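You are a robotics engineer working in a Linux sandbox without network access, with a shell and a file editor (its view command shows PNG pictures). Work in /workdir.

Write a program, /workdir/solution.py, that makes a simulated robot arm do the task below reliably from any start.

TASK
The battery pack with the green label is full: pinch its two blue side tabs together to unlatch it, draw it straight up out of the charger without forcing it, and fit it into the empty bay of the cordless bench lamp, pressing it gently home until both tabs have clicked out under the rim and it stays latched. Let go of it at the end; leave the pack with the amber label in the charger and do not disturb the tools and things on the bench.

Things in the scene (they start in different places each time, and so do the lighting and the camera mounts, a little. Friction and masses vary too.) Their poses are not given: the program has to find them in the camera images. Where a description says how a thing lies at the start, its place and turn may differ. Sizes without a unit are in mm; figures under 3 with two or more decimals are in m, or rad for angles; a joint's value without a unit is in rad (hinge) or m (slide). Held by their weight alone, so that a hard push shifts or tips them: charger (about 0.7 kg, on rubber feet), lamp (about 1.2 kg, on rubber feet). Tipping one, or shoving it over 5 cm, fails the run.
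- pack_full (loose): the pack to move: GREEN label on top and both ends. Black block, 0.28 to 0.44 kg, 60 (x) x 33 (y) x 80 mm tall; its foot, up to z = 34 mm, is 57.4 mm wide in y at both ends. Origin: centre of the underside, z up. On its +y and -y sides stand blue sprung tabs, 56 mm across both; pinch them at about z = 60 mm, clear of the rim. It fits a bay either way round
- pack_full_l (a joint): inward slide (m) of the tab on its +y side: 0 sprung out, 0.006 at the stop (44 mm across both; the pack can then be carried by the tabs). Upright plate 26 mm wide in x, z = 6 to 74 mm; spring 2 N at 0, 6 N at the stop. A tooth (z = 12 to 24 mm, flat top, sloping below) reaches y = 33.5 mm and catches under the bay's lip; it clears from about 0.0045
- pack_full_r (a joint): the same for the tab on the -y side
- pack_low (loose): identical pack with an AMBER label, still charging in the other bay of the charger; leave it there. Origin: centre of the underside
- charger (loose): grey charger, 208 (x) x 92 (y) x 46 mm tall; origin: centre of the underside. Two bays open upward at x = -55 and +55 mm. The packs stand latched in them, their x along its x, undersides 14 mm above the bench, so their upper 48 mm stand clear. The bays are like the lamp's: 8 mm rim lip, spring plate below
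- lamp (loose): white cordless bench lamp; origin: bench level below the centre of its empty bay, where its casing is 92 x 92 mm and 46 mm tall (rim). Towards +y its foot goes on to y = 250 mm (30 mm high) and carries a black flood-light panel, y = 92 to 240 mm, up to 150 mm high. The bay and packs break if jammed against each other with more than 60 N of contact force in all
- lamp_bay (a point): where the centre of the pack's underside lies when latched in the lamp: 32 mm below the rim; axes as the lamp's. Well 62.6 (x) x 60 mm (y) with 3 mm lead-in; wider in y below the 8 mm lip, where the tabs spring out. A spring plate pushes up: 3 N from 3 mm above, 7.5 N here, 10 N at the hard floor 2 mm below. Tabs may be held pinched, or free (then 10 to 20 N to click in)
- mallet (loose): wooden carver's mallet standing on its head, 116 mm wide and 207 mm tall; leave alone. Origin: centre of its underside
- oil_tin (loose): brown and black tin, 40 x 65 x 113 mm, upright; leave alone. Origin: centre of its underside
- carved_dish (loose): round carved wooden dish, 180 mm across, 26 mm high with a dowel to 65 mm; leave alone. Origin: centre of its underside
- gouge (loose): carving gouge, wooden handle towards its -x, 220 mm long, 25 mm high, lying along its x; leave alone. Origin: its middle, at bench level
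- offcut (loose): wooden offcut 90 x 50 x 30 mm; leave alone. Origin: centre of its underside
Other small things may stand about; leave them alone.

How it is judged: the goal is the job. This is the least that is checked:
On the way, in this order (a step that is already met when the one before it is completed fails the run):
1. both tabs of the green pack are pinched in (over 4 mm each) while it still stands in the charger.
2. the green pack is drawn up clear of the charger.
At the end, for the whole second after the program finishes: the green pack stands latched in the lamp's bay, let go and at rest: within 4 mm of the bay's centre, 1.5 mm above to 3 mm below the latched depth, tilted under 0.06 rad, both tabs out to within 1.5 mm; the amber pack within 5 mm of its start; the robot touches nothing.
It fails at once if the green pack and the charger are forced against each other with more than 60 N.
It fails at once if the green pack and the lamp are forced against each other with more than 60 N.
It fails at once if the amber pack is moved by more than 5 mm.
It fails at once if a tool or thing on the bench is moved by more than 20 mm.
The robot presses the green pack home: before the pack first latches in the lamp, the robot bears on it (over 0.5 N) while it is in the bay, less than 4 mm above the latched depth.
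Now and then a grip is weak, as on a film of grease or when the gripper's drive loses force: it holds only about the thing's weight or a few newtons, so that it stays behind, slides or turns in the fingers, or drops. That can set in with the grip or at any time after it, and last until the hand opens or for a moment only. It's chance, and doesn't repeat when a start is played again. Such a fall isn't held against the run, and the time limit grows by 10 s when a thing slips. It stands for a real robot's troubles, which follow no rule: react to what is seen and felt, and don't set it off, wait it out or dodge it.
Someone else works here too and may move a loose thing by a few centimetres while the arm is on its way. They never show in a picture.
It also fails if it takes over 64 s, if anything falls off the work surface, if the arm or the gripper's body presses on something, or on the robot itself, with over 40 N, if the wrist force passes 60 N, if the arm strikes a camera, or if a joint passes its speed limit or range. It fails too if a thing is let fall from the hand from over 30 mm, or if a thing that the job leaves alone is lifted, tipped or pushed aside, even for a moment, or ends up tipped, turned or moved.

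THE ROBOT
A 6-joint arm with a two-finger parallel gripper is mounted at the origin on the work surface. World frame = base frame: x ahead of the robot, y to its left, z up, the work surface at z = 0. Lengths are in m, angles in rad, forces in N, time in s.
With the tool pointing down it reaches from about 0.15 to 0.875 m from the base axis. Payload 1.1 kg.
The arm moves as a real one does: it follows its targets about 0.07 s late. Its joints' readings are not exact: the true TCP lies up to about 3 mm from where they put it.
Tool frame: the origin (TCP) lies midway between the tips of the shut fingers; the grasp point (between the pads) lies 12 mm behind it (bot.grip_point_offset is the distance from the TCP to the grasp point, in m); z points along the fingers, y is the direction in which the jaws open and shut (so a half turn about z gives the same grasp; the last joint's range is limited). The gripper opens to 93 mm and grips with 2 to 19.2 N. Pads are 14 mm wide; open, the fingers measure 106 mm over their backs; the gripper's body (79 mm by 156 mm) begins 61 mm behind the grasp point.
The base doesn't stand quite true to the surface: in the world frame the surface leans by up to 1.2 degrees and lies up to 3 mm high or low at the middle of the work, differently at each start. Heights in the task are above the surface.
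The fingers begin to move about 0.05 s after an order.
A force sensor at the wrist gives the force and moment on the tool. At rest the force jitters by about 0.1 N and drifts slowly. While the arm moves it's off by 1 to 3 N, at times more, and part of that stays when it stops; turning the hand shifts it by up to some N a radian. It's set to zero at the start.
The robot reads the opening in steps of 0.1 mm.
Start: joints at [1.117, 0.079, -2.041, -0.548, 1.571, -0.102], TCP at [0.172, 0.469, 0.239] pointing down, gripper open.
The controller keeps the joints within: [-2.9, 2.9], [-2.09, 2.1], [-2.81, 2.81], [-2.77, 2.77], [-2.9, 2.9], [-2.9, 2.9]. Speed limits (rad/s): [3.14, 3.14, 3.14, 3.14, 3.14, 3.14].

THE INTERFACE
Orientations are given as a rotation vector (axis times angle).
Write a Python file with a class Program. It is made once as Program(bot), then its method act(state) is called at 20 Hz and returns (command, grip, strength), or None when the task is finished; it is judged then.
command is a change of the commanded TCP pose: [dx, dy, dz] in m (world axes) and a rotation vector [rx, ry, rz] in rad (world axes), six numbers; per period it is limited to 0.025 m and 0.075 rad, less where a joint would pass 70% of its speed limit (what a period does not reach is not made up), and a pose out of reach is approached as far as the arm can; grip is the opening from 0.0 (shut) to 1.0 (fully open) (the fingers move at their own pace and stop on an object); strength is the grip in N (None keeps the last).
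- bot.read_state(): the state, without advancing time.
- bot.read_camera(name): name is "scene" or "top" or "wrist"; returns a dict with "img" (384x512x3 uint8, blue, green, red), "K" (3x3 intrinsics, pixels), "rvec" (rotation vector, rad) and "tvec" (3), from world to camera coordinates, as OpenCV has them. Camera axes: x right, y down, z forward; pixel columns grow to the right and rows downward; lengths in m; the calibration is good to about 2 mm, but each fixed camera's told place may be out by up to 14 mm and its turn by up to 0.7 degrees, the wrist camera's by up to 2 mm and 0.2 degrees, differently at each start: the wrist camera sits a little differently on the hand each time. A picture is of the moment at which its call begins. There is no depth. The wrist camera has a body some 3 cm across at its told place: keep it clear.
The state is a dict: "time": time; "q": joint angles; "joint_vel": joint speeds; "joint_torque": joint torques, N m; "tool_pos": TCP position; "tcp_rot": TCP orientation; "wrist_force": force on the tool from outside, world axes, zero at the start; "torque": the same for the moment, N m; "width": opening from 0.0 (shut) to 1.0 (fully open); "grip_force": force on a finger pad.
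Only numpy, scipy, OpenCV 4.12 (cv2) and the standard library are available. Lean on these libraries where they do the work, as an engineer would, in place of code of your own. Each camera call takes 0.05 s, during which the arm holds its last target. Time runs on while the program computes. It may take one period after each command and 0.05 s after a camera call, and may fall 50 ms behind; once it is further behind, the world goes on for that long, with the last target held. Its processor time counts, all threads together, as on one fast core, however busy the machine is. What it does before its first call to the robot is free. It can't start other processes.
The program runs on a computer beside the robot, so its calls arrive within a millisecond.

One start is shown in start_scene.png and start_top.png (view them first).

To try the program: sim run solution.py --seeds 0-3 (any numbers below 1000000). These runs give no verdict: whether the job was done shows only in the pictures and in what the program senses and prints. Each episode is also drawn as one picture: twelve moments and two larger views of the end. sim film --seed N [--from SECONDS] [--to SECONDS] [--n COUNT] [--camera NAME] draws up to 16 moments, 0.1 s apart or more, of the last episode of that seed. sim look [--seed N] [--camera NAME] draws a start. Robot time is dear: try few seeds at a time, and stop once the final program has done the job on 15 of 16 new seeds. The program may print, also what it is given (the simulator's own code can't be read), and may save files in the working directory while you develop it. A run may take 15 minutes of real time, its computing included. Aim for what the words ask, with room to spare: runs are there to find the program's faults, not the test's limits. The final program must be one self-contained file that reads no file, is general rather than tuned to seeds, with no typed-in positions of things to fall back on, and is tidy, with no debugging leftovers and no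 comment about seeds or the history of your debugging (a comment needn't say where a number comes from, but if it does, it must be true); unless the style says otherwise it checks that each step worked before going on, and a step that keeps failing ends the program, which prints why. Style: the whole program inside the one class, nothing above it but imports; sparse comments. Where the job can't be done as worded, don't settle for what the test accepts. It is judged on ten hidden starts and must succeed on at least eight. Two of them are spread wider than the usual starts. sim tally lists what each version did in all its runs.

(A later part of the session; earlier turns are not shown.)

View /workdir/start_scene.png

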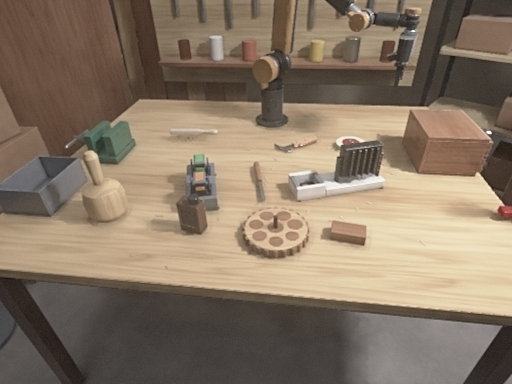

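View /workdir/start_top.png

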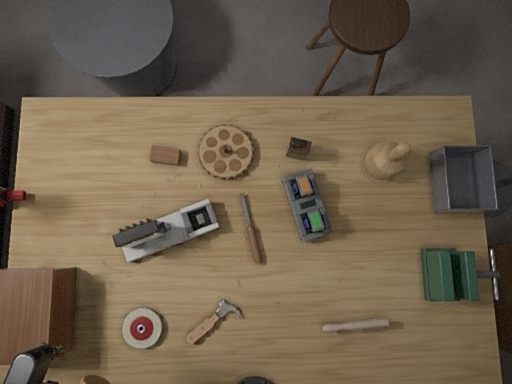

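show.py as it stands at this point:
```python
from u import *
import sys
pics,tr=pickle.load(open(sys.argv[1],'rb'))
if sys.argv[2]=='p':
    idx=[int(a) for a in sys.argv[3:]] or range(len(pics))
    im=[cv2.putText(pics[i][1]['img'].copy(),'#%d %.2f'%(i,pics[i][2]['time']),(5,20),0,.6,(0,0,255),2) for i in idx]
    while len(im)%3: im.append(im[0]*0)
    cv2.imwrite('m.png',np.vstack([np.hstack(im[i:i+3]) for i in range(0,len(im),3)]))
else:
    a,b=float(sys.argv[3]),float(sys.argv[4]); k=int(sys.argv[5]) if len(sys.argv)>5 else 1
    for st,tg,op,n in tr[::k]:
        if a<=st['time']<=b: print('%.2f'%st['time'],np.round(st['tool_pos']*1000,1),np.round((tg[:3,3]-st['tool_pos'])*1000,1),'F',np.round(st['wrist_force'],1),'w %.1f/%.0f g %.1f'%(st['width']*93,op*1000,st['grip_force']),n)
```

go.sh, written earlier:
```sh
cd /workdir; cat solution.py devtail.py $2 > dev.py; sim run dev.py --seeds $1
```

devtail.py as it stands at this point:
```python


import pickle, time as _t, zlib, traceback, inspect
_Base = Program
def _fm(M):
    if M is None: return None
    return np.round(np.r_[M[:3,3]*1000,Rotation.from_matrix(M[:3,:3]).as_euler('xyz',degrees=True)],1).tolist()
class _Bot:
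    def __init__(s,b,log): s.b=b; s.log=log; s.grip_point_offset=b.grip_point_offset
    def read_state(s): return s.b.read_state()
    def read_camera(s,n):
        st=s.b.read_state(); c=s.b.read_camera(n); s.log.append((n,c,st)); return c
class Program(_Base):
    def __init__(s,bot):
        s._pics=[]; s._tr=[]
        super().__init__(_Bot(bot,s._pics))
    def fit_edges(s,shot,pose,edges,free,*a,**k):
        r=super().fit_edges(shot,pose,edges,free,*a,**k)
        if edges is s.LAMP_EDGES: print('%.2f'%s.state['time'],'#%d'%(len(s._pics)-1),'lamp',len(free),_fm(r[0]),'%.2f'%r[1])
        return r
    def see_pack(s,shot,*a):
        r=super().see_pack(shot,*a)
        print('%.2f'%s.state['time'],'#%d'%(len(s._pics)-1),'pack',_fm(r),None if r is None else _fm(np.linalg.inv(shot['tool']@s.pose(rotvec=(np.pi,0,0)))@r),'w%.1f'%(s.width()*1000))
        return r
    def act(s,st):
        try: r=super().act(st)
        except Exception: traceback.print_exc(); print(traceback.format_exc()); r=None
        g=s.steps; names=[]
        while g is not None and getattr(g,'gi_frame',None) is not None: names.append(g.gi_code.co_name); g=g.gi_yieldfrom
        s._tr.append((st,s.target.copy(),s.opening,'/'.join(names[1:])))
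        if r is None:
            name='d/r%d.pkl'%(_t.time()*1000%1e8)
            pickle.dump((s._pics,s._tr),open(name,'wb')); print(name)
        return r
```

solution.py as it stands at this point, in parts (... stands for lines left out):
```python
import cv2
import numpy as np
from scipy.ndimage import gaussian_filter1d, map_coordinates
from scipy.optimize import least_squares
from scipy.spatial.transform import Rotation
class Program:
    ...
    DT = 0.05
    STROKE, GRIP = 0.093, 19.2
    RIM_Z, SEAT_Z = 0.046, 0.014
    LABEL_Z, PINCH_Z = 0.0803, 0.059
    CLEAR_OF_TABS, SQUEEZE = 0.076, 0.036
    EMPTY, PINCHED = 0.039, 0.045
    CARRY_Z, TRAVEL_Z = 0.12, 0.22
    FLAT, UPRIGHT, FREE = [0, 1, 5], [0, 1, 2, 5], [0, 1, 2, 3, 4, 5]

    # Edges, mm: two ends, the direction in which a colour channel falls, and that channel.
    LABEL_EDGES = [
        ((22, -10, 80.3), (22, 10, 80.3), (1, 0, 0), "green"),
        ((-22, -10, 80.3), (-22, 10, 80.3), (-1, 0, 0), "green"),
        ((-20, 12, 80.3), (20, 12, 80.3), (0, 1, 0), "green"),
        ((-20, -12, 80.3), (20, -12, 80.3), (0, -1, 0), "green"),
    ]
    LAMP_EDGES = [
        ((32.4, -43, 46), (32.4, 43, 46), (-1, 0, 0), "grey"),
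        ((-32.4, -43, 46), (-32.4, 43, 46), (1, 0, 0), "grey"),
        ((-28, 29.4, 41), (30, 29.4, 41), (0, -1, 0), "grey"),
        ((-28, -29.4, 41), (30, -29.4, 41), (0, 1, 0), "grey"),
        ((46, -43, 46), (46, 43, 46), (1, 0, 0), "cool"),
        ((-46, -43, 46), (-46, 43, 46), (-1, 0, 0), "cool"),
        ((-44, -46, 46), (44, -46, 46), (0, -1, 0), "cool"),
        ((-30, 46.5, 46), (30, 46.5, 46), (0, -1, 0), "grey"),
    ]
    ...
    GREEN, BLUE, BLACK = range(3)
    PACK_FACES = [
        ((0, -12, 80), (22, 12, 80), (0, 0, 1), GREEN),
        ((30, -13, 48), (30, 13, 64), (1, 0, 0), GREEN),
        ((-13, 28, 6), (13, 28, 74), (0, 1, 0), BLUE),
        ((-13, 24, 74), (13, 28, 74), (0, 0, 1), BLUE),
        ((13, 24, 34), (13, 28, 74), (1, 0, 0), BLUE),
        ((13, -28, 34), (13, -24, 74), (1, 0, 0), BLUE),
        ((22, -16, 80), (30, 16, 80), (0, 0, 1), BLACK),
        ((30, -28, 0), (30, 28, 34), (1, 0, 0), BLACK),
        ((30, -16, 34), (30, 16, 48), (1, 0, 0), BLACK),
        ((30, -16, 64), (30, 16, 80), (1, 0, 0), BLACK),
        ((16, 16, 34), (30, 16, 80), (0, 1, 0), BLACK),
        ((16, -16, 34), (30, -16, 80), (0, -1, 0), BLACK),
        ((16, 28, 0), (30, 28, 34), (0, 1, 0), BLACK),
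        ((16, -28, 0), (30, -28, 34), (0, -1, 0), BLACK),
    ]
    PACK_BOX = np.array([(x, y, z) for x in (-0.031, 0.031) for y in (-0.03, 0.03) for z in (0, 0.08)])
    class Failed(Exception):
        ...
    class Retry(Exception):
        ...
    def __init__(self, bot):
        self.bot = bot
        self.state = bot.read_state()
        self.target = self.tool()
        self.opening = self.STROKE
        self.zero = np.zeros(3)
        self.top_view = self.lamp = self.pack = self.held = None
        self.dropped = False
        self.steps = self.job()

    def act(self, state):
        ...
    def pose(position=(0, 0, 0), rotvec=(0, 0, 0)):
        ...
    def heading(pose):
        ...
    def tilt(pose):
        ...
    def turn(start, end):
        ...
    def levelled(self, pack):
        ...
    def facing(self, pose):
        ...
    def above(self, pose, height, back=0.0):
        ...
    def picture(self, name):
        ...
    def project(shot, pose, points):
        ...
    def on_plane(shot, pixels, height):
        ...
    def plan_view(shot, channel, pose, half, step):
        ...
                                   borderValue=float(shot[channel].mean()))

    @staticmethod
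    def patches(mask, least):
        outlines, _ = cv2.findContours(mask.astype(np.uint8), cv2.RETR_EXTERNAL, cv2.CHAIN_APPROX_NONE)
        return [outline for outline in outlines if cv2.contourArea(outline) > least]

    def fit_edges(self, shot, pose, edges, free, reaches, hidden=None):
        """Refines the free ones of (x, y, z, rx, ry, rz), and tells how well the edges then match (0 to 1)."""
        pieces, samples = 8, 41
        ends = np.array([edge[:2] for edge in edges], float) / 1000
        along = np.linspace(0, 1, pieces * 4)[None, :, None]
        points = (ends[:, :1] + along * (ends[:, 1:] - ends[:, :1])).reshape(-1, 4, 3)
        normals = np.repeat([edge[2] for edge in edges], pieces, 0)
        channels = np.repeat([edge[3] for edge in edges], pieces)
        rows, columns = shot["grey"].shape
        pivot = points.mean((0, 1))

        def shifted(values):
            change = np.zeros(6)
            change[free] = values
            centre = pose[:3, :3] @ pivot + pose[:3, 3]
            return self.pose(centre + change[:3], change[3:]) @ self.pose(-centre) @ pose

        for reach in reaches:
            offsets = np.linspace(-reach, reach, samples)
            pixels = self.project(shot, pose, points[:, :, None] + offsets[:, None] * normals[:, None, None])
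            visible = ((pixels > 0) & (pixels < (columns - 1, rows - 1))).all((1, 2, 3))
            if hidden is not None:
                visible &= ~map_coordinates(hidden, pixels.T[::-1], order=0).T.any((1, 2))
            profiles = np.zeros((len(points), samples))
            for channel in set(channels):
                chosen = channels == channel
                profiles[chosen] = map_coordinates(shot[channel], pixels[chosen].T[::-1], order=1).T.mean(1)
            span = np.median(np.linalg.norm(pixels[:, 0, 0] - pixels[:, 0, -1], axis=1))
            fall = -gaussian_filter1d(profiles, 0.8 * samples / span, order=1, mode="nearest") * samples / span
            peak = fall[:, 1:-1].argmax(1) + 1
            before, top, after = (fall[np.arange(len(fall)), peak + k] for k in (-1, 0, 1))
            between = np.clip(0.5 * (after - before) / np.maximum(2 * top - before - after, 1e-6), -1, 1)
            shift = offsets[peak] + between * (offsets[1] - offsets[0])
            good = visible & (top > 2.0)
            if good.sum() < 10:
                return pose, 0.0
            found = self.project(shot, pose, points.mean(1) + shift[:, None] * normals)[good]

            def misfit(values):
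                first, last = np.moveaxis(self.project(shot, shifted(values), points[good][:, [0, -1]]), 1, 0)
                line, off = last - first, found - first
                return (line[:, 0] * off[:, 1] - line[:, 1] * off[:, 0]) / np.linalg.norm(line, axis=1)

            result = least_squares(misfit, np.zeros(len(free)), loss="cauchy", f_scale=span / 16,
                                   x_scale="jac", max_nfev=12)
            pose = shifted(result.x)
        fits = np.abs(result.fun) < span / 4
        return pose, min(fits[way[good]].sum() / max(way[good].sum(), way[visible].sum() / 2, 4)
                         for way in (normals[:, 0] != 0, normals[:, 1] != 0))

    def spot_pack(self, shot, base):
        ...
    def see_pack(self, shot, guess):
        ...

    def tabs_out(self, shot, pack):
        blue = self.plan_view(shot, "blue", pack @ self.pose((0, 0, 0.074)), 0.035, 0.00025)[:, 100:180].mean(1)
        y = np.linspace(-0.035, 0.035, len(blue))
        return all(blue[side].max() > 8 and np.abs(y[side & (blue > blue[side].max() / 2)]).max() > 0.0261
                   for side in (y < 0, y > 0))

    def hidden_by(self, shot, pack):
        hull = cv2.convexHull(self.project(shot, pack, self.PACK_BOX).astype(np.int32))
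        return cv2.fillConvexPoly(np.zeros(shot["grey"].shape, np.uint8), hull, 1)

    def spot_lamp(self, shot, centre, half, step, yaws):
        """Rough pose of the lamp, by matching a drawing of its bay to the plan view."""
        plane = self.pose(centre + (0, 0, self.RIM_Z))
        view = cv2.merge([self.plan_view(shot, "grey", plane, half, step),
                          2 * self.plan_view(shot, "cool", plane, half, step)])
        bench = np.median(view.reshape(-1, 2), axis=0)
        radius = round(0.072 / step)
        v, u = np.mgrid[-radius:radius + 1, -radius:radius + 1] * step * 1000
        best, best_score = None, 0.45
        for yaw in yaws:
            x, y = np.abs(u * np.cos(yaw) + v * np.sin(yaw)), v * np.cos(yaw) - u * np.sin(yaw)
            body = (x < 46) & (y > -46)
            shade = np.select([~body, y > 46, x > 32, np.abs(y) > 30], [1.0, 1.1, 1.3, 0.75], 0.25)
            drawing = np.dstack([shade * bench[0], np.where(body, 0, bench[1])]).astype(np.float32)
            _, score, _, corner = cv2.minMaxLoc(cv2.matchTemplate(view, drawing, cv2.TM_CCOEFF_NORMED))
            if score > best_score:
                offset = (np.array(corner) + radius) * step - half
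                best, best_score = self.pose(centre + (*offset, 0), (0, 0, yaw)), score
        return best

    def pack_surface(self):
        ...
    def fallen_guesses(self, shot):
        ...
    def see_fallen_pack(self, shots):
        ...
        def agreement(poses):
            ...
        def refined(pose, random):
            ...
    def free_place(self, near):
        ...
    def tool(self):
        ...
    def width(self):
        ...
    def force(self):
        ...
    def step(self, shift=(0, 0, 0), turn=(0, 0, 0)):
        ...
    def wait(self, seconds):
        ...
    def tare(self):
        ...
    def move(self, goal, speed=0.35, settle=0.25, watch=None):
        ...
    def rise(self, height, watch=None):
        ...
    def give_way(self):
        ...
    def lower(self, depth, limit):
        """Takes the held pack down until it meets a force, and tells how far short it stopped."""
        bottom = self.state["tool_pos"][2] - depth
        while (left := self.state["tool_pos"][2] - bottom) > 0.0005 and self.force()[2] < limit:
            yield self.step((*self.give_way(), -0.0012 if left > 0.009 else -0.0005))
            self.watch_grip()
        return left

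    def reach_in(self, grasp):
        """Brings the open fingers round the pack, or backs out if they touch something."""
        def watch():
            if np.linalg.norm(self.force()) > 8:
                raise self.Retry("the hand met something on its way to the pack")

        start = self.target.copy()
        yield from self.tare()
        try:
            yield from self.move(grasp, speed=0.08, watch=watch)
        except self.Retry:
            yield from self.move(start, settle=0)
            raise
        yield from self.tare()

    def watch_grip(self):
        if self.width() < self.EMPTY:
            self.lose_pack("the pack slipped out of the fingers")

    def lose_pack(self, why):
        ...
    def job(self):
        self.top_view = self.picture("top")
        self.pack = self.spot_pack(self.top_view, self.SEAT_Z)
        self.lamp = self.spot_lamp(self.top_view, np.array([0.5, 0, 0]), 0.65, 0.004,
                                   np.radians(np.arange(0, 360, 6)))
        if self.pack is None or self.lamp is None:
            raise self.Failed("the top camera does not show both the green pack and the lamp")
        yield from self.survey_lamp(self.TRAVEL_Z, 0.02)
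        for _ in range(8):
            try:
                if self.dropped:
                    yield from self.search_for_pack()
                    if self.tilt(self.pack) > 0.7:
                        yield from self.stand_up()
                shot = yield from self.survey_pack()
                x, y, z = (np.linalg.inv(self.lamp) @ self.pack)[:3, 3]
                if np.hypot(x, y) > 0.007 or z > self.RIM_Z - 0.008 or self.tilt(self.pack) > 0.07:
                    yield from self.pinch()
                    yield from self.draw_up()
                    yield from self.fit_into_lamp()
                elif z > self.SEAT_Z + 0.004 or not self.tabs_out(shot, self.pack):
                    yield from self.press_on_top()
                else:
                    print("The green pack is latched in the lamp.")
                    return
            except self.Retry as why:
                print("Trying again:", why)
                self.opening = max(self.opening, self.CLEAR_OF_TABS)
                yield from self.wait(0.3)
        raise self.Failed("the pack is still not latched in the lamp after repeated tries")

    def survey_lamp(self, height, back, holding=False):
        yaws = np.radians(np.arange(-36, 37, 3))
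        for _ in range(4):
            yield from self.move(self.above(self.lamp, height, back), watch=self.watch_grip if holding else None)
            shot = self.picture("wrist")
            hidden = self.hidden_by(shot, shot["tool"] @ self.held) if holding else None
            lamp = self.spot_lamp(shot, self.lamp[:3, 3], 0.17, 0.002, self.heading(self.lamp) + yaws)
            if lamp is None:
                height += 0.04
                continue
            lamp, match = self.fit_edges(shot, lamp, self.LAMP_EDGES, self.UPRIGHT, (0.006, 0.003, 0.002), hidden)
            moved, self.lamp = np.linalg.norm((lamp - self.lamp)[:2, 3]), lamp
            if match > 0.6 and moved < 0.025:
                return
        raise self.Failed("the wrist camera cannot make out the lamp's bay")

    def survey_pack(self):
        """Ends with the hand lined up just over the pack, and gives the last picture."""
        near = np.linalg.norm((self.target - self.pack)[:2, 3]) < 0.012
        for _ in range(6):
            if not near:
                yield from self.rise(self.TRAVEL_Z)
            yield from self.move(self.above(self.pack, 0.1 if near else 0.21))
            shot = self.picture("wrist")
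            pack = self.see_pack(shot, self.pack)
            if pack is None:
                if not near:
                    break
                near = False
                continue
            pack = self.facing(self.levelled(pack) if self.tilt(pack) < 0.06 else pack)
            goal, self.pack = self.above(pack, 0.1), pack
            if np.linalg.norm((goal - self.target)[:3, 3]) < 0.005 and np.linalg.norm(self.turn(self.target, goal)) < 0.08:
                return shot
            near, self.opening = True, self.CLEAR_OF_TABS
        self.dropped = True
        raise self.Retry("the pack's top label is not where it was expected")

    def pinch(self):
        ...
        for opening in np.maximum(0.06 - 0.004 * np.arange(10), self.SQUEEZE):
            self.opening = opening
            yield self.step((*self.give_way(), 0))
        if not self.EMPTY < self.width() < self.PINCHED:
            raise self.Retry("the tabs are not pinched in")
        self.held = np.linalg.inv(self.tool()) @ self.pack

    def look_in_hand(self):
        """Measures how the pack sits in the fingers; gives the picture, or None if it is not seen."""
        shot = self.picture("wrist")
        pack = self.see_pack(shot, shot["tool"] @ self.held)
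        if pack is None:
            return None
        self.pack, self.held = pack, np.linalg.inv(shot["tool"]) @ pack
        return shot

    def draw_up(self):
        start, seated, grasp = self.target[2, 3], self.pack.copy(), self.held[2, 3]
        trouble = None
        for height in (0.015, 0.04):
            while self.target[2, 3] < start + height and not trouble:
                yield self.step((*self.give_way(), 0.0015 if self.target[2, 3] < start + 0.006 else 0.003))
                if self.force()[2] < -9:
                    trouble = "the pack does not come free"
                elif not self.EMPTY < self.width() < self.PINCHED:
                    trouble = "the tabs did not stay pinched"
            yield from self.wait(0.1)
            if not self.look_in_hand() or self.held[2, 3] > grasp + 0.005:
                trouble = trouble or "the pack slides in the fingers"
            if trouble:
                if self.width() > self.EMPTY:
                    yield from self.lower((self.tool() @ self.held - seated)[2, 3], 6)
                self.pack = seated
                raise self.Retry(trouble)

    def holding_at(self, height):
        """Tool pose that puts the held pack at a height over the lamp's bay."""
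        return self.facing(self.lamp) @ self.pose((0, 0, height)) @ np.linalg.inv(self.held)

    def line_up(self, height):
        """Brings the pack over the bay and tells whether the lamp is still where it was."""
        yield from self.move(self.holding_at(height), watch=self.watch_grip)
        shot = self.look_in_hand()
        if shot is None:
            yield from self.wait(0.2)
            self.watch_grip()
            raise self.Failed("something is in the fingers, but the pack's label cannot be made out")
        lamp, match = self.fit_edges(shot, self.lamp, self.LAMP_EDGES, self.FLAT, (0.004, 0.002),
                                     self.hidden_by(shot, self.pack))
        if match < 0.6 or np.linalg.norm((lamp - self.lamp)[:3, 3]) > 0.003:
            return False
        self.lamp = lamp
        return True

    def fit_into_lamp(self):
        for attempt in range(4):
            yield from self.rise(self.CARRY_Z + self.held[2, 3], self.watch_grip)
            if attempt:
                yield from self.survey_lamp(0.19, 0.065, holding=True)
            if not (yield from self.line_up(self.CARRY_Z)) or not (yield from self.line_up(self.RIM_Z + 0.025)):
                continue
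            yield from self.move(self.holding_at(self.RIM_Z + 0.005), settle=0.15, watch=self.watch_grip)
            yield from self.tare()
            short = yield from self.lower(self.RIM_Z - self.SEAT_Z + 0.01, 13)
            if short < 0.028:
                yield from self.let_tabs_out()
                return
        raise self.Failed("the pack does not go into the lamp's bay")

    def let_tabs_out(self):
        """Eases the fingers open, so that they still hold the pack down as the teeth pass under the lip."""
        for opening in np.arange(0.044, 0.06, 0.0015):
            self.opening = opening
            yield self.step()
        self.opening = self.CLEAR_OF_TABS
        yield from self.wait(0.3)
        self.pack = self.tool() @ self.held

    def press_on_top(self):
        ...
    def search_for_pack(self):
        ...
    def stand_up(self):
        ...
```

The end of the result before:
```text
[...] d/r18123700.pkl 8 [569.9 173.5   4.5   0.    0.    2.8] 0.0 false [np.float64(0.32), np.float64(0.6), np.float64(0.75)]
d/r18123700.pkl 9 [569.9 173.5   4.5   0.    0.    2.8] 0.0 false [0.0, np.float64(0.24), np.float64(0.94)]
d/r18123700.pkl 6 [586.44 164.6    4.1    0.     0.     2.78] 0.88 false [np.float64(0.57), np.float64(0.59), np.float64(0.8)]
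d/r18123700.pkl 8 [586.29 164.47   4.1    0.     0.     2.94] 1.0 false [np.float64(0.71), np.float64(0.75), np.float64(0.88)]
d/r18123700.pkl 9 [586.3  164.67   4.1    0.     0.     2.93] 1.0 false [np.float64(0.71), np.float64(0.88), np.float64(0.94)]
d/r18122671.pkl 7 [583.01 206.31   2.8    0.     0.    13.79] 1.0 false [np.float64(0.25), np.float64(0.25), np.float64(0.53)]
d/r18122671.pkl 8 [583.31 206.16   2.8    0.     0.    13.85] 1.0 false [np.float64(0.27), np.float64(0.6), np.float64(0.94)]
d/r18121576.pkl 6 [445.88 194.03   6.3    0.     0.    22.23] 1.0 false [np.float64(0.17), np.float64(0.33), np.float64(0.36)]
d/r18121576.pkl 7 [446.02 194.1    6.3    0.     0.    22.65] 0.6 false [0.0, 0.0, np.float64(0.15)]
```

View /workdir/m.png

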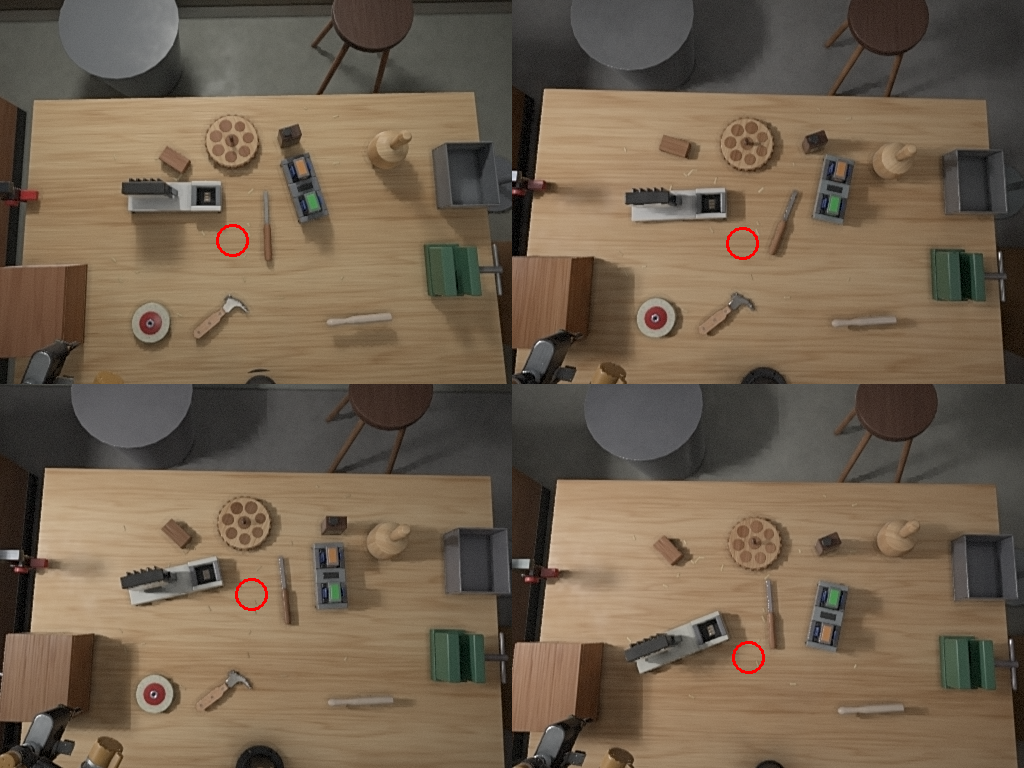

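```bash
cd /workdir; python3 - <<'E'
s=open('solution.py').read()
def rep(a,b):
    global s
    assert s.count(a)==1,a
    s=s.replace(a,b)
def cut(a,b,new):
    global s
    i=s.index(a); j=s.index(b,i) if b else len(s); s=s[:i]+new+s[j:]
rep("FLAT, UPRIGHT, FREE = [0, 1, 5], [0, 1, 2, 5]","UPRIGHT, FREE = [0, 1, 2, 5]")
rep("def fit_edges(self, shot, pose, edges, free, reaches, hidden=None):","def fit_edges(self, shot, pose, edges, free, reaches):")
rep('''            if hidden is not None:
                visible &= ~map_coordinates(hidden,''','''            if "hidden" in shot:
                visible &= ~map_coordinates(shot["hidden"],''')
cut("    def hidden_by","    def spot_lamp",'''    def blank_out(self, shot, pack):
        hull = cv2.convexHull(self.project(shot, pack, self.PACK_BOX).astype(np.int32))
        shot["hidden"] = cv2.fillConvexPoly(np.zeros(shot["grey"].shape, np.uint8), hull, 1)
        for channel in ("grey", "cool"):
            shot[channel][shot["hidden"] > 0] = shot[channel].mean()

''')
cut("    def survey_lamp","    def survey_pack",'''    def survey_lamp(self, height, back, holding=False):
        """Looks until the bay is seen about where it was expected: it may have been moved."""
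        yaws = np.radians(np.arange(-36, 37, 3))
        for _ in range(5):
            yield from self.move(self.above(self.lamp, height, back), watch=self.watch_grip if holding else None)
            shot = self.picture("wrist")
            if holding:
                yield from self.check_hold(shot)
                self.blank_out(shot, self.pack)
            lamp, match = self.spot_lamp(shot, self.lamp[:3, 3], 0.17, 0.002, self.heading(self.lamp) + yaws), 0
            if lamp is not None:
                lamp, match = self.fit_edges(shot, lamp, self.LAMP_EDGES, self.UPRIGHT, (0.006, 0.003, 0.002))
            if match < 0.5 or abs(lamp[2, 3]) > 0.02:
                height += 0.04
                continue
            moved, self.lamp = np.linalg.norm((lamp - self.lamp)[:2, 3]), lamp
            if moved < (0.008 if holding else 0.025):
                return
        raise self.Failed("the wrist camera cannot make out the lamp's bay")

''')
cut("    def look_in_hand","    def draw_up",'''    def seen_in_hand(self, shot):
        """Measures how the pack sits in the fingers."""
        pack = self.see_pack(shot, shot["tool"] @ self.held)
        if pack is not None:
            self.pack, self.held = pack, np.linalg.inv(shot["tool"]) @ pack
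        return pack is not None

    def check_hold(self, shot):
        if not self.seen_in_hand(shot):
            yield from self.put_down(self.above(self.lamp, 0), 0.04)
            self.lose_pack("the pack has shifted too far in the fingers")

''')
rep("if not self.look_in_hand() or",'if not self.seen_in_hand(self.picture("wrist")) or')
cut("    def line_up","    def let_tabs_out",'''    def fit_into_lamp(self):
        for _ in range(4):
            height = self.CARRY_Z + self.held[2, 3]
            yield from self.rise(height, self.watch_grip)
            yield from self.survey_lamp(height, 0.065, holding=True)
            yield from self.move(self.holding_at(self.RIM_Z + 0.02), settle=0.15, watch=self.watch_grip)
            yield from self.check_hold(self.picture("wrist"))
            yield from self.move(self.holding_at(self.RIM_Z + 0.005), settle=0.15, watch=self.watch_grip)
            yield from self.tare()
            short = yield from self.lower(self.RIM_Z - self.SEAT_Z + 0.01, 13)
            if short < 0.028:
                yield from self.let_tabs_out()
                return
        raise self.Failed("the pack does not go into the lamp's bay")

''')
cut("        self.watch_grip()\n        yield from self.rise(self.CARRY_Z + 0.04",None,'''        self.watch_grip()
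        axis = np.cross(pack[:3, 2], (0, 0, 1))
        righting = self.pose(rotvec=axis / np.linalg.norm(axis) * min(self.tilt(pack), 2 * slant))
        yield from self.put_down(righting @ grasp, 0.015)
        standing = self.tool() @ self.held
        yield from self.move(self.target @ self.pose((0, 0, -0.07)), speed=0.2, settle=0)
        self.pack = self.pose((*standing[:2, 3], self.lamp[2, 3]), (0, 0, self.heading(standing)))
        self.dropped = False

    def put_down(self, tool, margin):
        """Sets the held pack on bare bench, with the hand slanted as in the given pose, and lets go."""
        place = self.free_place((self.lamp[:2, 3] + self.charger) / 2)
        goal = self.pose(rotvec=(0, 0, np.arctan2(place[1], place[0]) - self.heading(tool))) @ tool
        corners = np.c_[self.PACK_BOX, np.ones(8)] @ (goal @ self.held).T
        goal[:3, 3] += (*place - corners[:, :2].mean(0), self.lamp[2, 3] + margin - corners[:, 2].min())
        yield from self.rise(self.CARRY_Z + 0.05, self.watch_grip)
        yield from self.move(self.pose((0, 0, self.CARRY_Z - margin)) @ goal, settle=0, watch=self.watch_grip)
        yield from self.move(goal, speed=0.2, watch=self.watch_grip)
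        yield from self.tare()
        yield from self.lower(margin + 0.02, 6)
        self.opening = 0.086
        yield from self.wait(0.6)
''')
rep("self.top_view = self.lamp = self.pack","self.top_view = self.lamp = self.charger = self.pack")
rep('''        yield from self.survey_lamp(self.TRAVEL_Z, 0.02)''','''        self.charger = self.pack[:2, 3].copy()
        yield from self.survey_lamp(self.TRAVEL_Z, 0.02)''')
open('solution.py','w').write(s)
s=open('devtail.py').read()
s=s.replace("    def act(s,st):",'''    def see_fallen_pack(s,shots):
        t=_t.process_time(); r=super().see_fallen_pack(shots)
        print('%.2f'%s.state['time'],'#%d'%(len(s._pics)-1),'fallen',_fm(r),getattr(s,'score',None),'tilt',None if r is None else round(s.tilt(r),2),round(_t.process_time()-t,2))
        return r
    def act(s,st):''')
open('devtail.py','w').write(s)
E
cat > drop.py <<'E'

_Dev=Program
class Program(_Dev):
    """dev only: lets the pack fall part of the way to the lamp"""
    _n=0; _f=None
    def act(s,st):
        r=super().act(st)
        if r is None: return r
        if s._f is None:
            import os
            q=open('/workdir/fr.txt').read().split(); 
            s._f=float(q[int(abs(st['q'][0]*0)) if len(q)==1 else 0])
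        if s.held is not None and s._n<6:
            a,b=s.pack[1,3],s.lamp[1,3]
            if s._n or (st['tool_pos'][2]>.12 and (st['tool_pos'][1]-a if s._f>0 else st['tool_pos'][1]-b)>s._f):
                if not s._n: print('DROP',st['time'],st['tool_pos'])
                s._n+=1; return r[0],.75,r[2]
        return r
E
echo 0.035 > fr.txt; bash go.sh 5 drop.py
```

```text
seed 5: ran (15.95 s, 0.9 s of it while the program computed)
  peaks (forces smoothed over 0.04 s; joint_speed as a share of its limit): {'wrist_N': 4.94, 'joint_speed': 0.24}
  printed:
    2.62 #1 lamp 4 [476.4, 219.0, 5.0, 0.0, 0.0, 19.2] 0.88
    4.42 #2 pack [491.0, -112.8, 15.0, -1.5, 0.4, 174.5] [4.5, -0.7, -209.3, -1.5, 0.3, -176.3] w93.0
    5.42 #3 pack [490.3, -113.3, 14.1, 1.1, 0.1, -5.5] [-0.7, 0.5, -100.7, 1.1, 0.1, -0.0] w76.0
    8.02 #4 pack [489.5, -113.0, 28.0, 1.2, 0.1, -5.6] [-0.0, 0.9, -48.4, 1.2, 0.1, -0.0] w41.4
    8.62 #5 pack [491.1, -114.0, 56.5, 0.9, -0.2, -5.6] [0.1, 0.6, -48.3, 0.9, 0.0, -0.0] w41.4
    DROP 9.6167 [ 0.48061986 -0.07512728  0.16867219]
    Trying again: the pack slipped out of the fingers
    14.27 #8 fallen None 6.397571992502821 tilt None 0.34
    Stopped: the green pack cannot be found
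    d/r18497064.pkl
seed 5 drawn, picture: /workdir/pics/film_8_5.png
1 run
```

```bash
cd /workdir; python3 show.py d/r18497064.pkl p 6 7 8
```

View /workdir/m.png

View /workdir/pics/film_8_5.png

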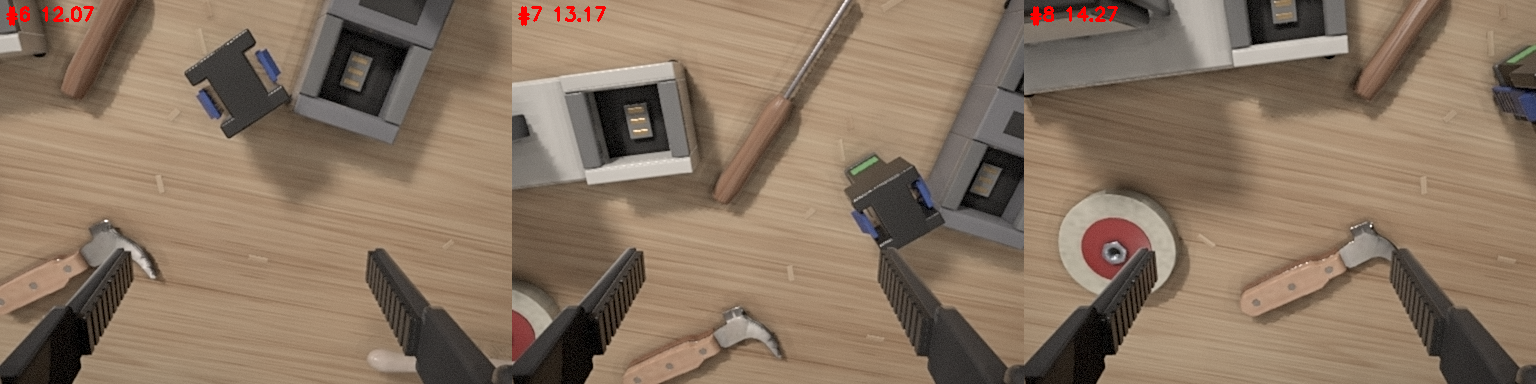

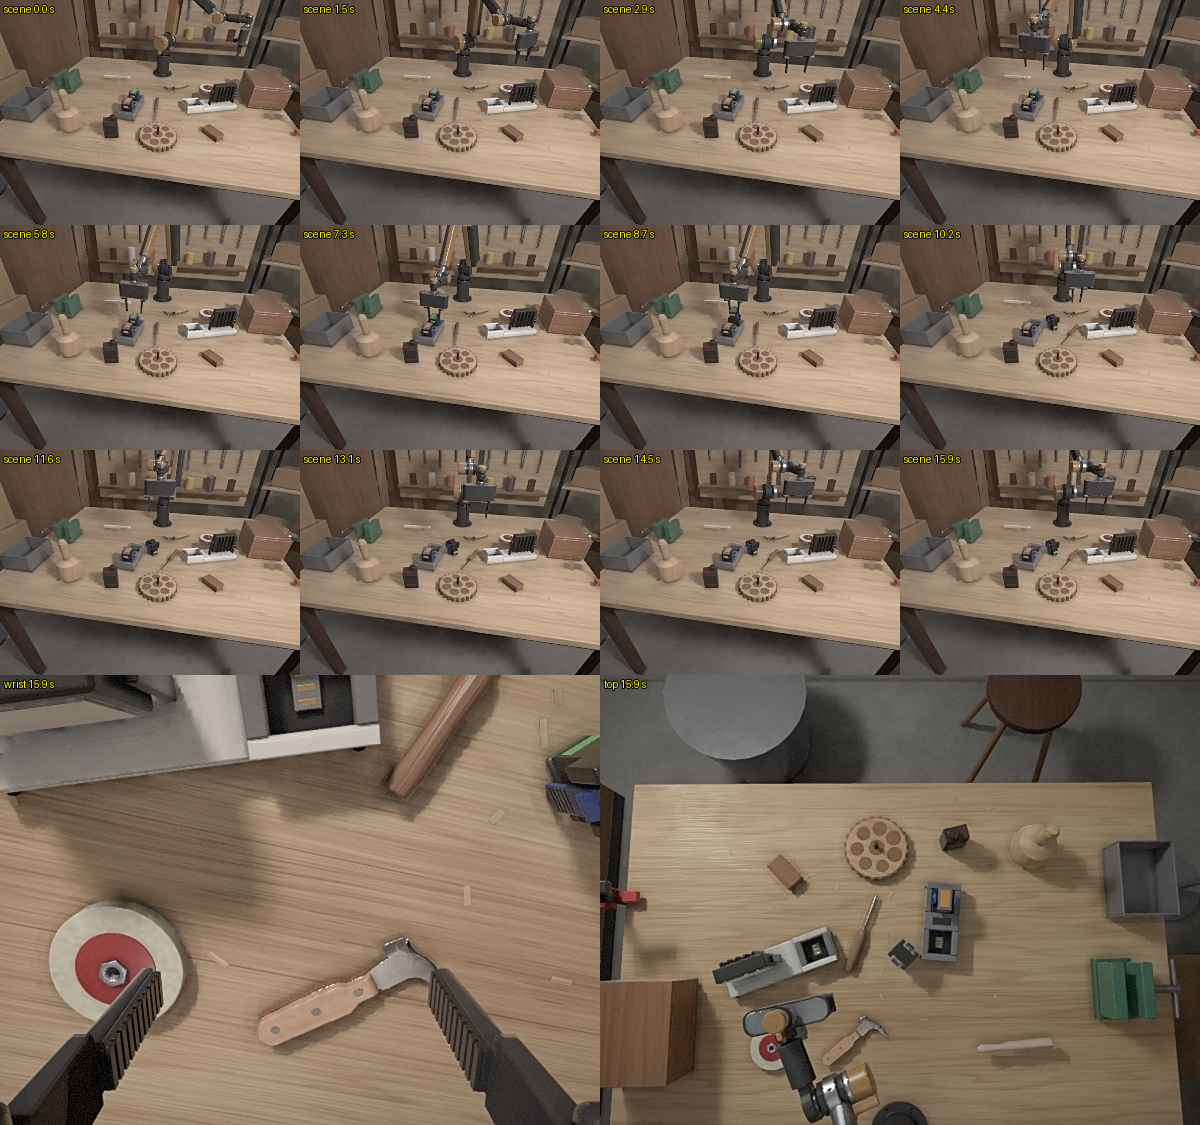

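```bash
cd /workdir; bash go.sh 6-12 | grep -v "^seed.*drawn"
```

```text
seed 6: ran (17.87 s, 0.57 s of it while the program computed)
  peaks (forces smoothed over 0.04 s; joint_speed as a share of its limit): {'wrist_N': 11.32, 'joint_speed': 0.25}
  printed:
    2.82 #1 lamp 4 [509.8, 192.0, 9.6, 0.0, 0.0, 16.9] 0.77
    4.62 #2 pack [442.6, -143.0, 24.0, -0.4, 0.7, -2.6] [3.0, 3.3, -200.5, -0.4, 0.8, -2.7] w93.0
    5.57 #3 pack [442.0, -142.6, 23.1, 0.1, 1.1, -2.6] [-1.9, -0.1, -101.1, 0.1, 1.2, -0.0] w76.0
    8.17 #4 pack [441.3, -142.1, 37.1, 0.5, 1.2, -2.6] [-1.3, 0.2, -48.6, 0.5, 1.2, 0.0] w41.3
    8.77 #5 pack [442.6, -142.4, 65.3, 0.6, 1.0, -2.6] [-1.4, 0.5, -48.6, 0.7, 1.3, 0.0] w41.3
    11.02 #6 pack [446.5, 173.3, 130.2, 0.5, 0.9, 17.0] [-0.9, 0.2, -48.5, 0.5, 1.0, 0.0] w41.3
    11.02 #6 lamp 4 [509.4, 191.8, 9.0, 0.0, 0.0, 16.9] 1.00
    11.82 #7 pack [509.3, 191.2, 74.0, 0.0, 0.2, 16.8] [-1.0, 0.2, -48.5, 0.5, 1.1, 0.0] w41.3
    16.07 #8 pack [509.8, 192.4, 23.6, 0.7, 1.0, 17.0] [1.1, -0.2, -94.7, 0.8, 1.0, 0.1] w76.0
    16.52 #9 pack [510.1, 192.1, 23.7, 0.5, 0.8, 16.9] [-1.1, 0.3, -100.3, 0.5, 0.9, -0.1] w76.0
    The green pack is latched in the lamp.
    d/r18624543.pkl
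seed 7: ran (17.77 s, 0.57 s of it while the program computed)
  peaks (forces smoothed over 0.04 s; joint_speed as a share of its limit): {'wrist_N': 11.12, 'joint_speed': 0.23}
  printed:
    2.62 #1 lamp 4 [434.7, 219.1, 5.9, 0.0, 0.0, 6.0] 0.91
    4.47 #2 pack [546.0, -95.2, 18.8, -1.5, 0.8, 172.9] [2.0, 4.6, -205.5, -1.6, 0.7, 178.8] w93.0
    5.42 #3 pack [544.7, -96.2, 17.3, 0.8, -0.0, -7.3] [-0.7, 0.5, -101.5, 0.8, 0.0, -0.2] w76.0
    8.07 #4 pack [544.5, -94.9, 30.9, 1.1, -0.2, -7.3] [0.6, 1.9, -48.5, 1.0, -0.3, 0.0] w41.4
    8.68 #5 pack [546.1, -95.2, 59.6, 1.0, -0.5, -7.3] [0.6, 2.0, -48.6, 1.1, -0.2, 0.0] w41.4
    11.07 #6 pack [370.5, 214.9, 126.6, 1.1, -0.5, 6.0] [0.9, 2.0, -48.4, 1.1, -0.4, 0.0] w41.4
    11.07 #6 lamp 4 [434.5, 219.1, 5.6, 0.0, 0.0, 5.8] 0.88
    11.88 #7 pack [434.0, 218.7, 70.9, -0.2, 0.1, 5.8] [0.8, 1.8, -48.5, 1.0, -0.3, -0.0] w41.4
    15.97 #8 pack [436.3, 220.8, 21.6, 1.2, -0.7, 5.9] [2.6, 1.4, -95.3, 1.2, -0.6, 0.1] w76.0
    16.43 #9 pack [436.0, 220.4, 21.5, 0.9, -0.5, 5.9] [0.1, 0.7, -100.3, 0.9, -0.4, 0.1] w76.0
    The green pack is latched in the lamp.
    d/r18624998.pkl
seed 8: ran (18.32 s, 0.57 s of it while the program computed)
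  peaks (forces smoothed over 0.04 s; joint_speed as a share of its limit): {'wrist_N': 11.7, 'joint_speed': 0.22}; upsets: ['lamp was moved 16 mm at 10.2 s']
  printed:
    2.83 #1 lamp 4 [541.4, 237.7, 3.1, 0.0, 0.0, 16.2] 0.93
    4.47 #2 pack [637.4, -44.9, 18.0, -0.7, 1.1, 10.3] [-2.6, 7.4, -206.2, -0.7, 1.2, -1.8] w93.0
    5.47 #3 pack [638.6, -43.8, 18.2, -0.1, 0.2, 10.3] [0.1, -0.0, -99.7, -0.1, 0.3, -0.0] w76.0
    8.07 #4 pack [637.4, -42.9, 31.3, -0.3, 0.4, 10.2] [-0.4, 0.5, -48.6, -0.4, 0.4, -0.1] w41.4
    8.68 #5 pack [639.1, -42.6, 60.4, -0.2, 0.1, 10.2] [-0.4, 0.8, -48.6, -0.2, 0.4, -0.1] w41.4
    10.88 #6 pack [478.3, 220.7, 123.7, -0.2, 0.4, 16.1] [-0.5, 0.8, -48.6, -0.2, 0.5, -0.1] w41.4
    10.88 #6 lamp 4 [550.2, 250.4, 2.1, 0.0, 0.0, 16.3] 0.77
    11.43 #7 pack [487.3, 233.0, 122.2, -0.1, 0.4, 16.1] [-0.4, 0.9, -48.6, -0.1, 0.4, -0.2] w41.4
    11.43 #7 lamp 4 [550.3, 250.6, 2.5, 0.0, 0.0, 16.3] 0.91
    12.22 #8 pack [549.7, 251.2, 67.5, -0.0, 0.0, 16.3] [-0.5, 0.9, -48.7, -0.1, 0.4, -0.1] w41.4
    16.48 #9 pack [551.7, 251.5, 18.3, 0.2, 0.3, 16.3] [2.1, 0.6, -93.8, 0.2, 0.4, 0.0] w76.0
    16.98 #10 pack [551.8, 251.4, 18.3, 0.1, 0.3, 16.4] [-0.7, -0.0, -100.3, 0.1, 0.4, 0.1] w76.0
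    The green pack is latched in the lamp.
    d/r18625685.pkl
seed 9: ran (25.96 s, 0.61 s of it while the program computed)
  peaks (forces smoothed over 0.04 s; joint_speed as a share of its limit): {'wrist_N': 18.06, 'joint_speed': 0.36}; upsets: ['lamp was moved 22 mm at 12.3 s']
  printed:
    2.81 #1 lamp 4 [440.3, 130.4, 4.0, 0.0, 0.0, 22.2] 0.88
    4.76 #2 pack [592.1, -198.9, 20.5, 1.5, 5.2, 9.9] [-7.1, -2.7, -203.9, 1.5, 5.3, 1.8] w93.0
    5.71 #3 pack [602.9, -199.0, 19.5, 0.2, 1.8, 9.8] [10.3, -2.6, -99.9, -1.3, -3.4, -0.1] w76.0
    6.16 #4 pack [589.4, -202.3, 18.9, -0.5, 9.4, 9.9] [-17.4, -1.5, -101.8, -0.4, 9.6, 0.1] w76.0
    6.76 #5 pack [582.2, -204.9, 19.7, -1.4, 16.8, 10.1] [-7.8, -1.3, -102.2, -0.9, 7.6, 0.3] w76.0
    7.31 #6 pack [580.9, -207.3, 20.5, -2.9, 20.5, 10.5] [-2.2, -2.9, -99.9, -1.6, 3.8, 0.4] w76.0
    9.91 #7 pack [572.3, -212.8, 36.1, -4.8, 28.5, 10.9] [-9.3, -4.8, -50.4, -2.1, 8.1, 0.8] w41.0
    10.51 #8 pack [575.2, -212.3, 64.1, -4.5, 27.1, 10.8] [-7.3, -4.2, -50.4, -1.6, 6.8, 0.6] w41.0
    13.06 #9 pack [375.1, 101.9, 125.1, -0.0, 6.6, 22.6] [-6.9, -1.9, -50.4, 0.0, 6.7, 0.4] w41.0
    13.06 #9 lamp 4 [420.3, 119.1, 4.0, 0.0, 0.0, 22.3] 0.91
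    13.71 #10 pack [354.1, 89.7, 125.4, -0.4, 7.2, 22.8] [-7.9, -2.4, -50.4, -0.4, 7.4, 0.5] w41.0
    13.71 #10 lamp 4 [420.2, 119.0, 4.0, 0.0, 0.0, 22.3] 0.97
    14.51 #11 pack [419.3, 118.9, 69.0, 0.2, 0.3, 22.1] [-8.3, -2.1, -50.6, -0.2, 7.6, 0.4] w41.0
    16.81 #12 pack [354.3, 89.1, 124.4, -1.1, 7.2, 22.2] [-7.5, -3.6, -50.4, -1.1, 7.2, -0.1] w41.0
    16.81 #12 lamp 4 [420.2, 119.0, 4.0, 0.0, 0.0, 22.2] 0.97
    17.61 #13 pack [420.0, 116.3, 69.4, -1.6, 0.6, 22.0] [-8.2, -5.9, -50.3, -2.8, 7.7, -0.3] w41.0
    19.86 #14 pack [355.8, 89.0, 124.1, -1.4, 6.3, 21.7] [-6.3, -4.0, -50.5, -1.4, 6.4, -0.5] w41.0
    19.86 #14 lamp 4 [420.3, 119.0, 4.0, 0.0, 0.0, 22.3] 0.97
    20.71 #15 pack [413.3, 114.4, 68.4, -1.1, 5.0, 22.5] [-14.1, -5.4, -50.6, -2.5, 11.3, -0.3] w41.0
    22.96 #16 pack [354.9, 88.2, 124.8, -1.6, 7.2, 21.9] [-7.6, -4.3, -50.1, -1.6, 7.3, -0.4] w41.0
    22.96 #16 lamp 4 [420.3, 119.0, 3.8, 0.0, 0.0, 22.3] 1.00
    23.76 #17 pack [417.6, 117.7, 68.2, -0.1, 1.6, 22.0] [-10.1, -4.4, -50.6, -1.7, 8.8, -0.6] w41.0
    Stopped: the pack does not go into the lamp's bay
    d/r18637670.pkl
seed 10: ran (18.81 s, 0.56 s of it while the program computed)
  peaks (forces smoothed over 0.04 s; joint_speed as a share of its limit): {'wrist_N': 12.3, 'joint_speed': 0.26}
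  printed:
    2.66 #1 lamp 4 [412.6, 154.1, 7.8, 0.0, 0.0, 17.0] 0.97
    4.96 #2 pack [530.7, -266.4, 17.6, -0.9, -2.1, 170.1] [-1.0, 0.2, -206.6, -0.9, -2.2, 179.3] w93.0
    5.96 #3 pack [532.3, -267.5, 17.6, 0.5, 0.9, -9.7] [-0.6, -0.2, -99.9, 0.5, 0.9, 0.1] w76.0
    8.56 #4 pack [531.8, -265.8, 31.1, 0.5, 0.9, -9.8] [-0.8, 2.0, -48.5, 0.5, 0.9, -0.0] w41.5
    9.16 #5 pack [533.3, -266.2, 59.8, 0.5, 0.7, -9.9] [-0.9, 2.0, -48.6, 0.5, 1.0, -0.1] w41.5
    11.96 #6 pack [349.7, 137.5, 128.6, 0.6, 0.6, 16.8] [-0.3, 2.2, -48.3, 0.6, 0.7, -0.2] w41.5
    11.96 #6 lamp 4 [412.2, 153.9, 7.2, 0.0, 0.0, 16.9] 1.00
    12.76 #7 pack [411.7, 153.2, 72.5, -0.2, 0.0, 16.9] [-0.2, 1.9, -48.3, 0.5, 0.7, -0.1] w41.5
    16.96 #8 pack [414.1, 155.6, 22.5, 1.1, -0.2, 16.8] [3.2, 1.2, -94.6, 1.1, -0.2, -0.0] w76.0
    17.46 #9 pack [413.4, 155.8, 22.2, 1.3, 0.2, 16.9] [-0.8, 1.5, -100.5, 1.3, 0.2, 0.1] w76.0
    The green pack is latched in the lamp.
    d/r18641114.pkl
seed 11: ran (19.01 s, 0.56 s of it while the program computed)
  peaks (forces smoothed over 0.04 s; joint_speed as a share of its limit): {'wrist_N': 11.36, 'joint_speed': 0.21}
  printed:
    2.96 #1 lamp 4 [507.4, 269.5, -3.6, 0.0, 0.0, -6.9] 0.94
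    5.16 #2 pack [566.5, -136.4, 16.5, 0.4, 0.7, 166.4] [13.2, 1.4, -208.0, 0.4, 0.7, -179.8] w93.0
    6.16 #3 pack [566.5, -136.1, 15.5, -0.2, -0.6, -13.7] [0.4, -0.1, -100.9, -0.2, -0.6, -0.0] w76.0
    8.76 #4 pack [565.5, -135.5, 28.8, -0.1, -0.5, -13.6] [0.4, -0.3, -48.9, -0.1, -0.5, 0.1] w41.4
    9.36 #5 pack [567.0, -136.1, 57.5, -0.1, -0.7, -13.6] [0.4, -0.3, -48.8, -0.1, -0.5, 0.0] w41.4
    12.16 #6 pack [443.5, 277.3, 117.0, -0.0, -0.7, -6.8] [0.7, -0.2, -48.7, -0.0, -0.6, 0.1] w41.4
    12.16 #6 lamp 4 [507.4, 269.6, -3.6, 0.0, 0.0, -7.0] 0.94
    12.96 #7 pack [507.1, 269.3, 61.3, -0.1, 0.2, -7.0] [0.5, -0.2, -48.8, -0.0, -0.5, 0.1] w41.4
    17.16 #8 pack [509.1, 270.4, 12.2, -0.1, -0.4, -7.1] [2.0, 0.8, -94.9, -0.0, -0.3, -0.1] w76.0
    17.66 #9 pack [509.2, 270.1, 12.2, -0.3, -0.5, -7.1] [0.5, -0.7, -100.1, -0.2, -0.4, -0.1] w76.0
    The green pack is latched in the lamp.
    d/r18642369.pkl
seed 12: ran (17.62 s, 0.57 s of it while the program computed)
  peaks (forces smoothed over 0.04 s; joint_speed as a share of its limit): {'wrist_N': 9.79, 'joint_speed': 0.27}
  printed:
    3.23 #1 lamp 4 [478.3, 33.5, 4.0, 0.0, 0.0, 2.9] 0.78
    4.92 #2 pack [541.3, -263.1, 24.3, 0.9, 1.1, 171.2] [3.8, -10.2, -200.4, 0.9, 1.0, 173.2] w93.0
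    5.88 #3 pack [541.3, -263.0, 23.2, -0.4, -1.0, -8.9] [0.6, -1.9, -101.6, -0.4, -0.9, -0.1] w76.0
    8.53 #4 pack [540.2, -261.4, 35.8, -0.2, -0.8, -8.9] [0.6, 0.1, -49.7, -0.3, -0.8, -0.0] w41.1
    9.12 #5 pack [541.9, -262.7, 64.9, -0.5, -1.1, -8.9] [0.7, -0.1, -49.6, -0.5, -0.8, 0.0] w41.1
    11.38 #6 pack [414.6, 30.4, 125.3, -0.9, -0.9, 2.9] [0.7, -0.7, -49.6, -0.9, -0.8, -0.0] w41.1
    11.38 #6 lamp 4 [478.0, 33.1, 2.5, 0.0, 0.0, 2.8] 0.97
    12.18 #7 pack [477.7, 33.2, 68.3, 0.2, -0.1, 2.6] [0.8, -0.3, -49.6, -0.6, -0.9, -0.1] w41.1
    16.27 #8 pack [479.7, 33.9, 18.8, -0.3, -0.6, 2.7] [1.8, -0.6, -96.0, -0.3, -0.4, -0.1] w76.0
    The green pack is latched in the lamp.
    d/r18641487.pkl
7 run
```

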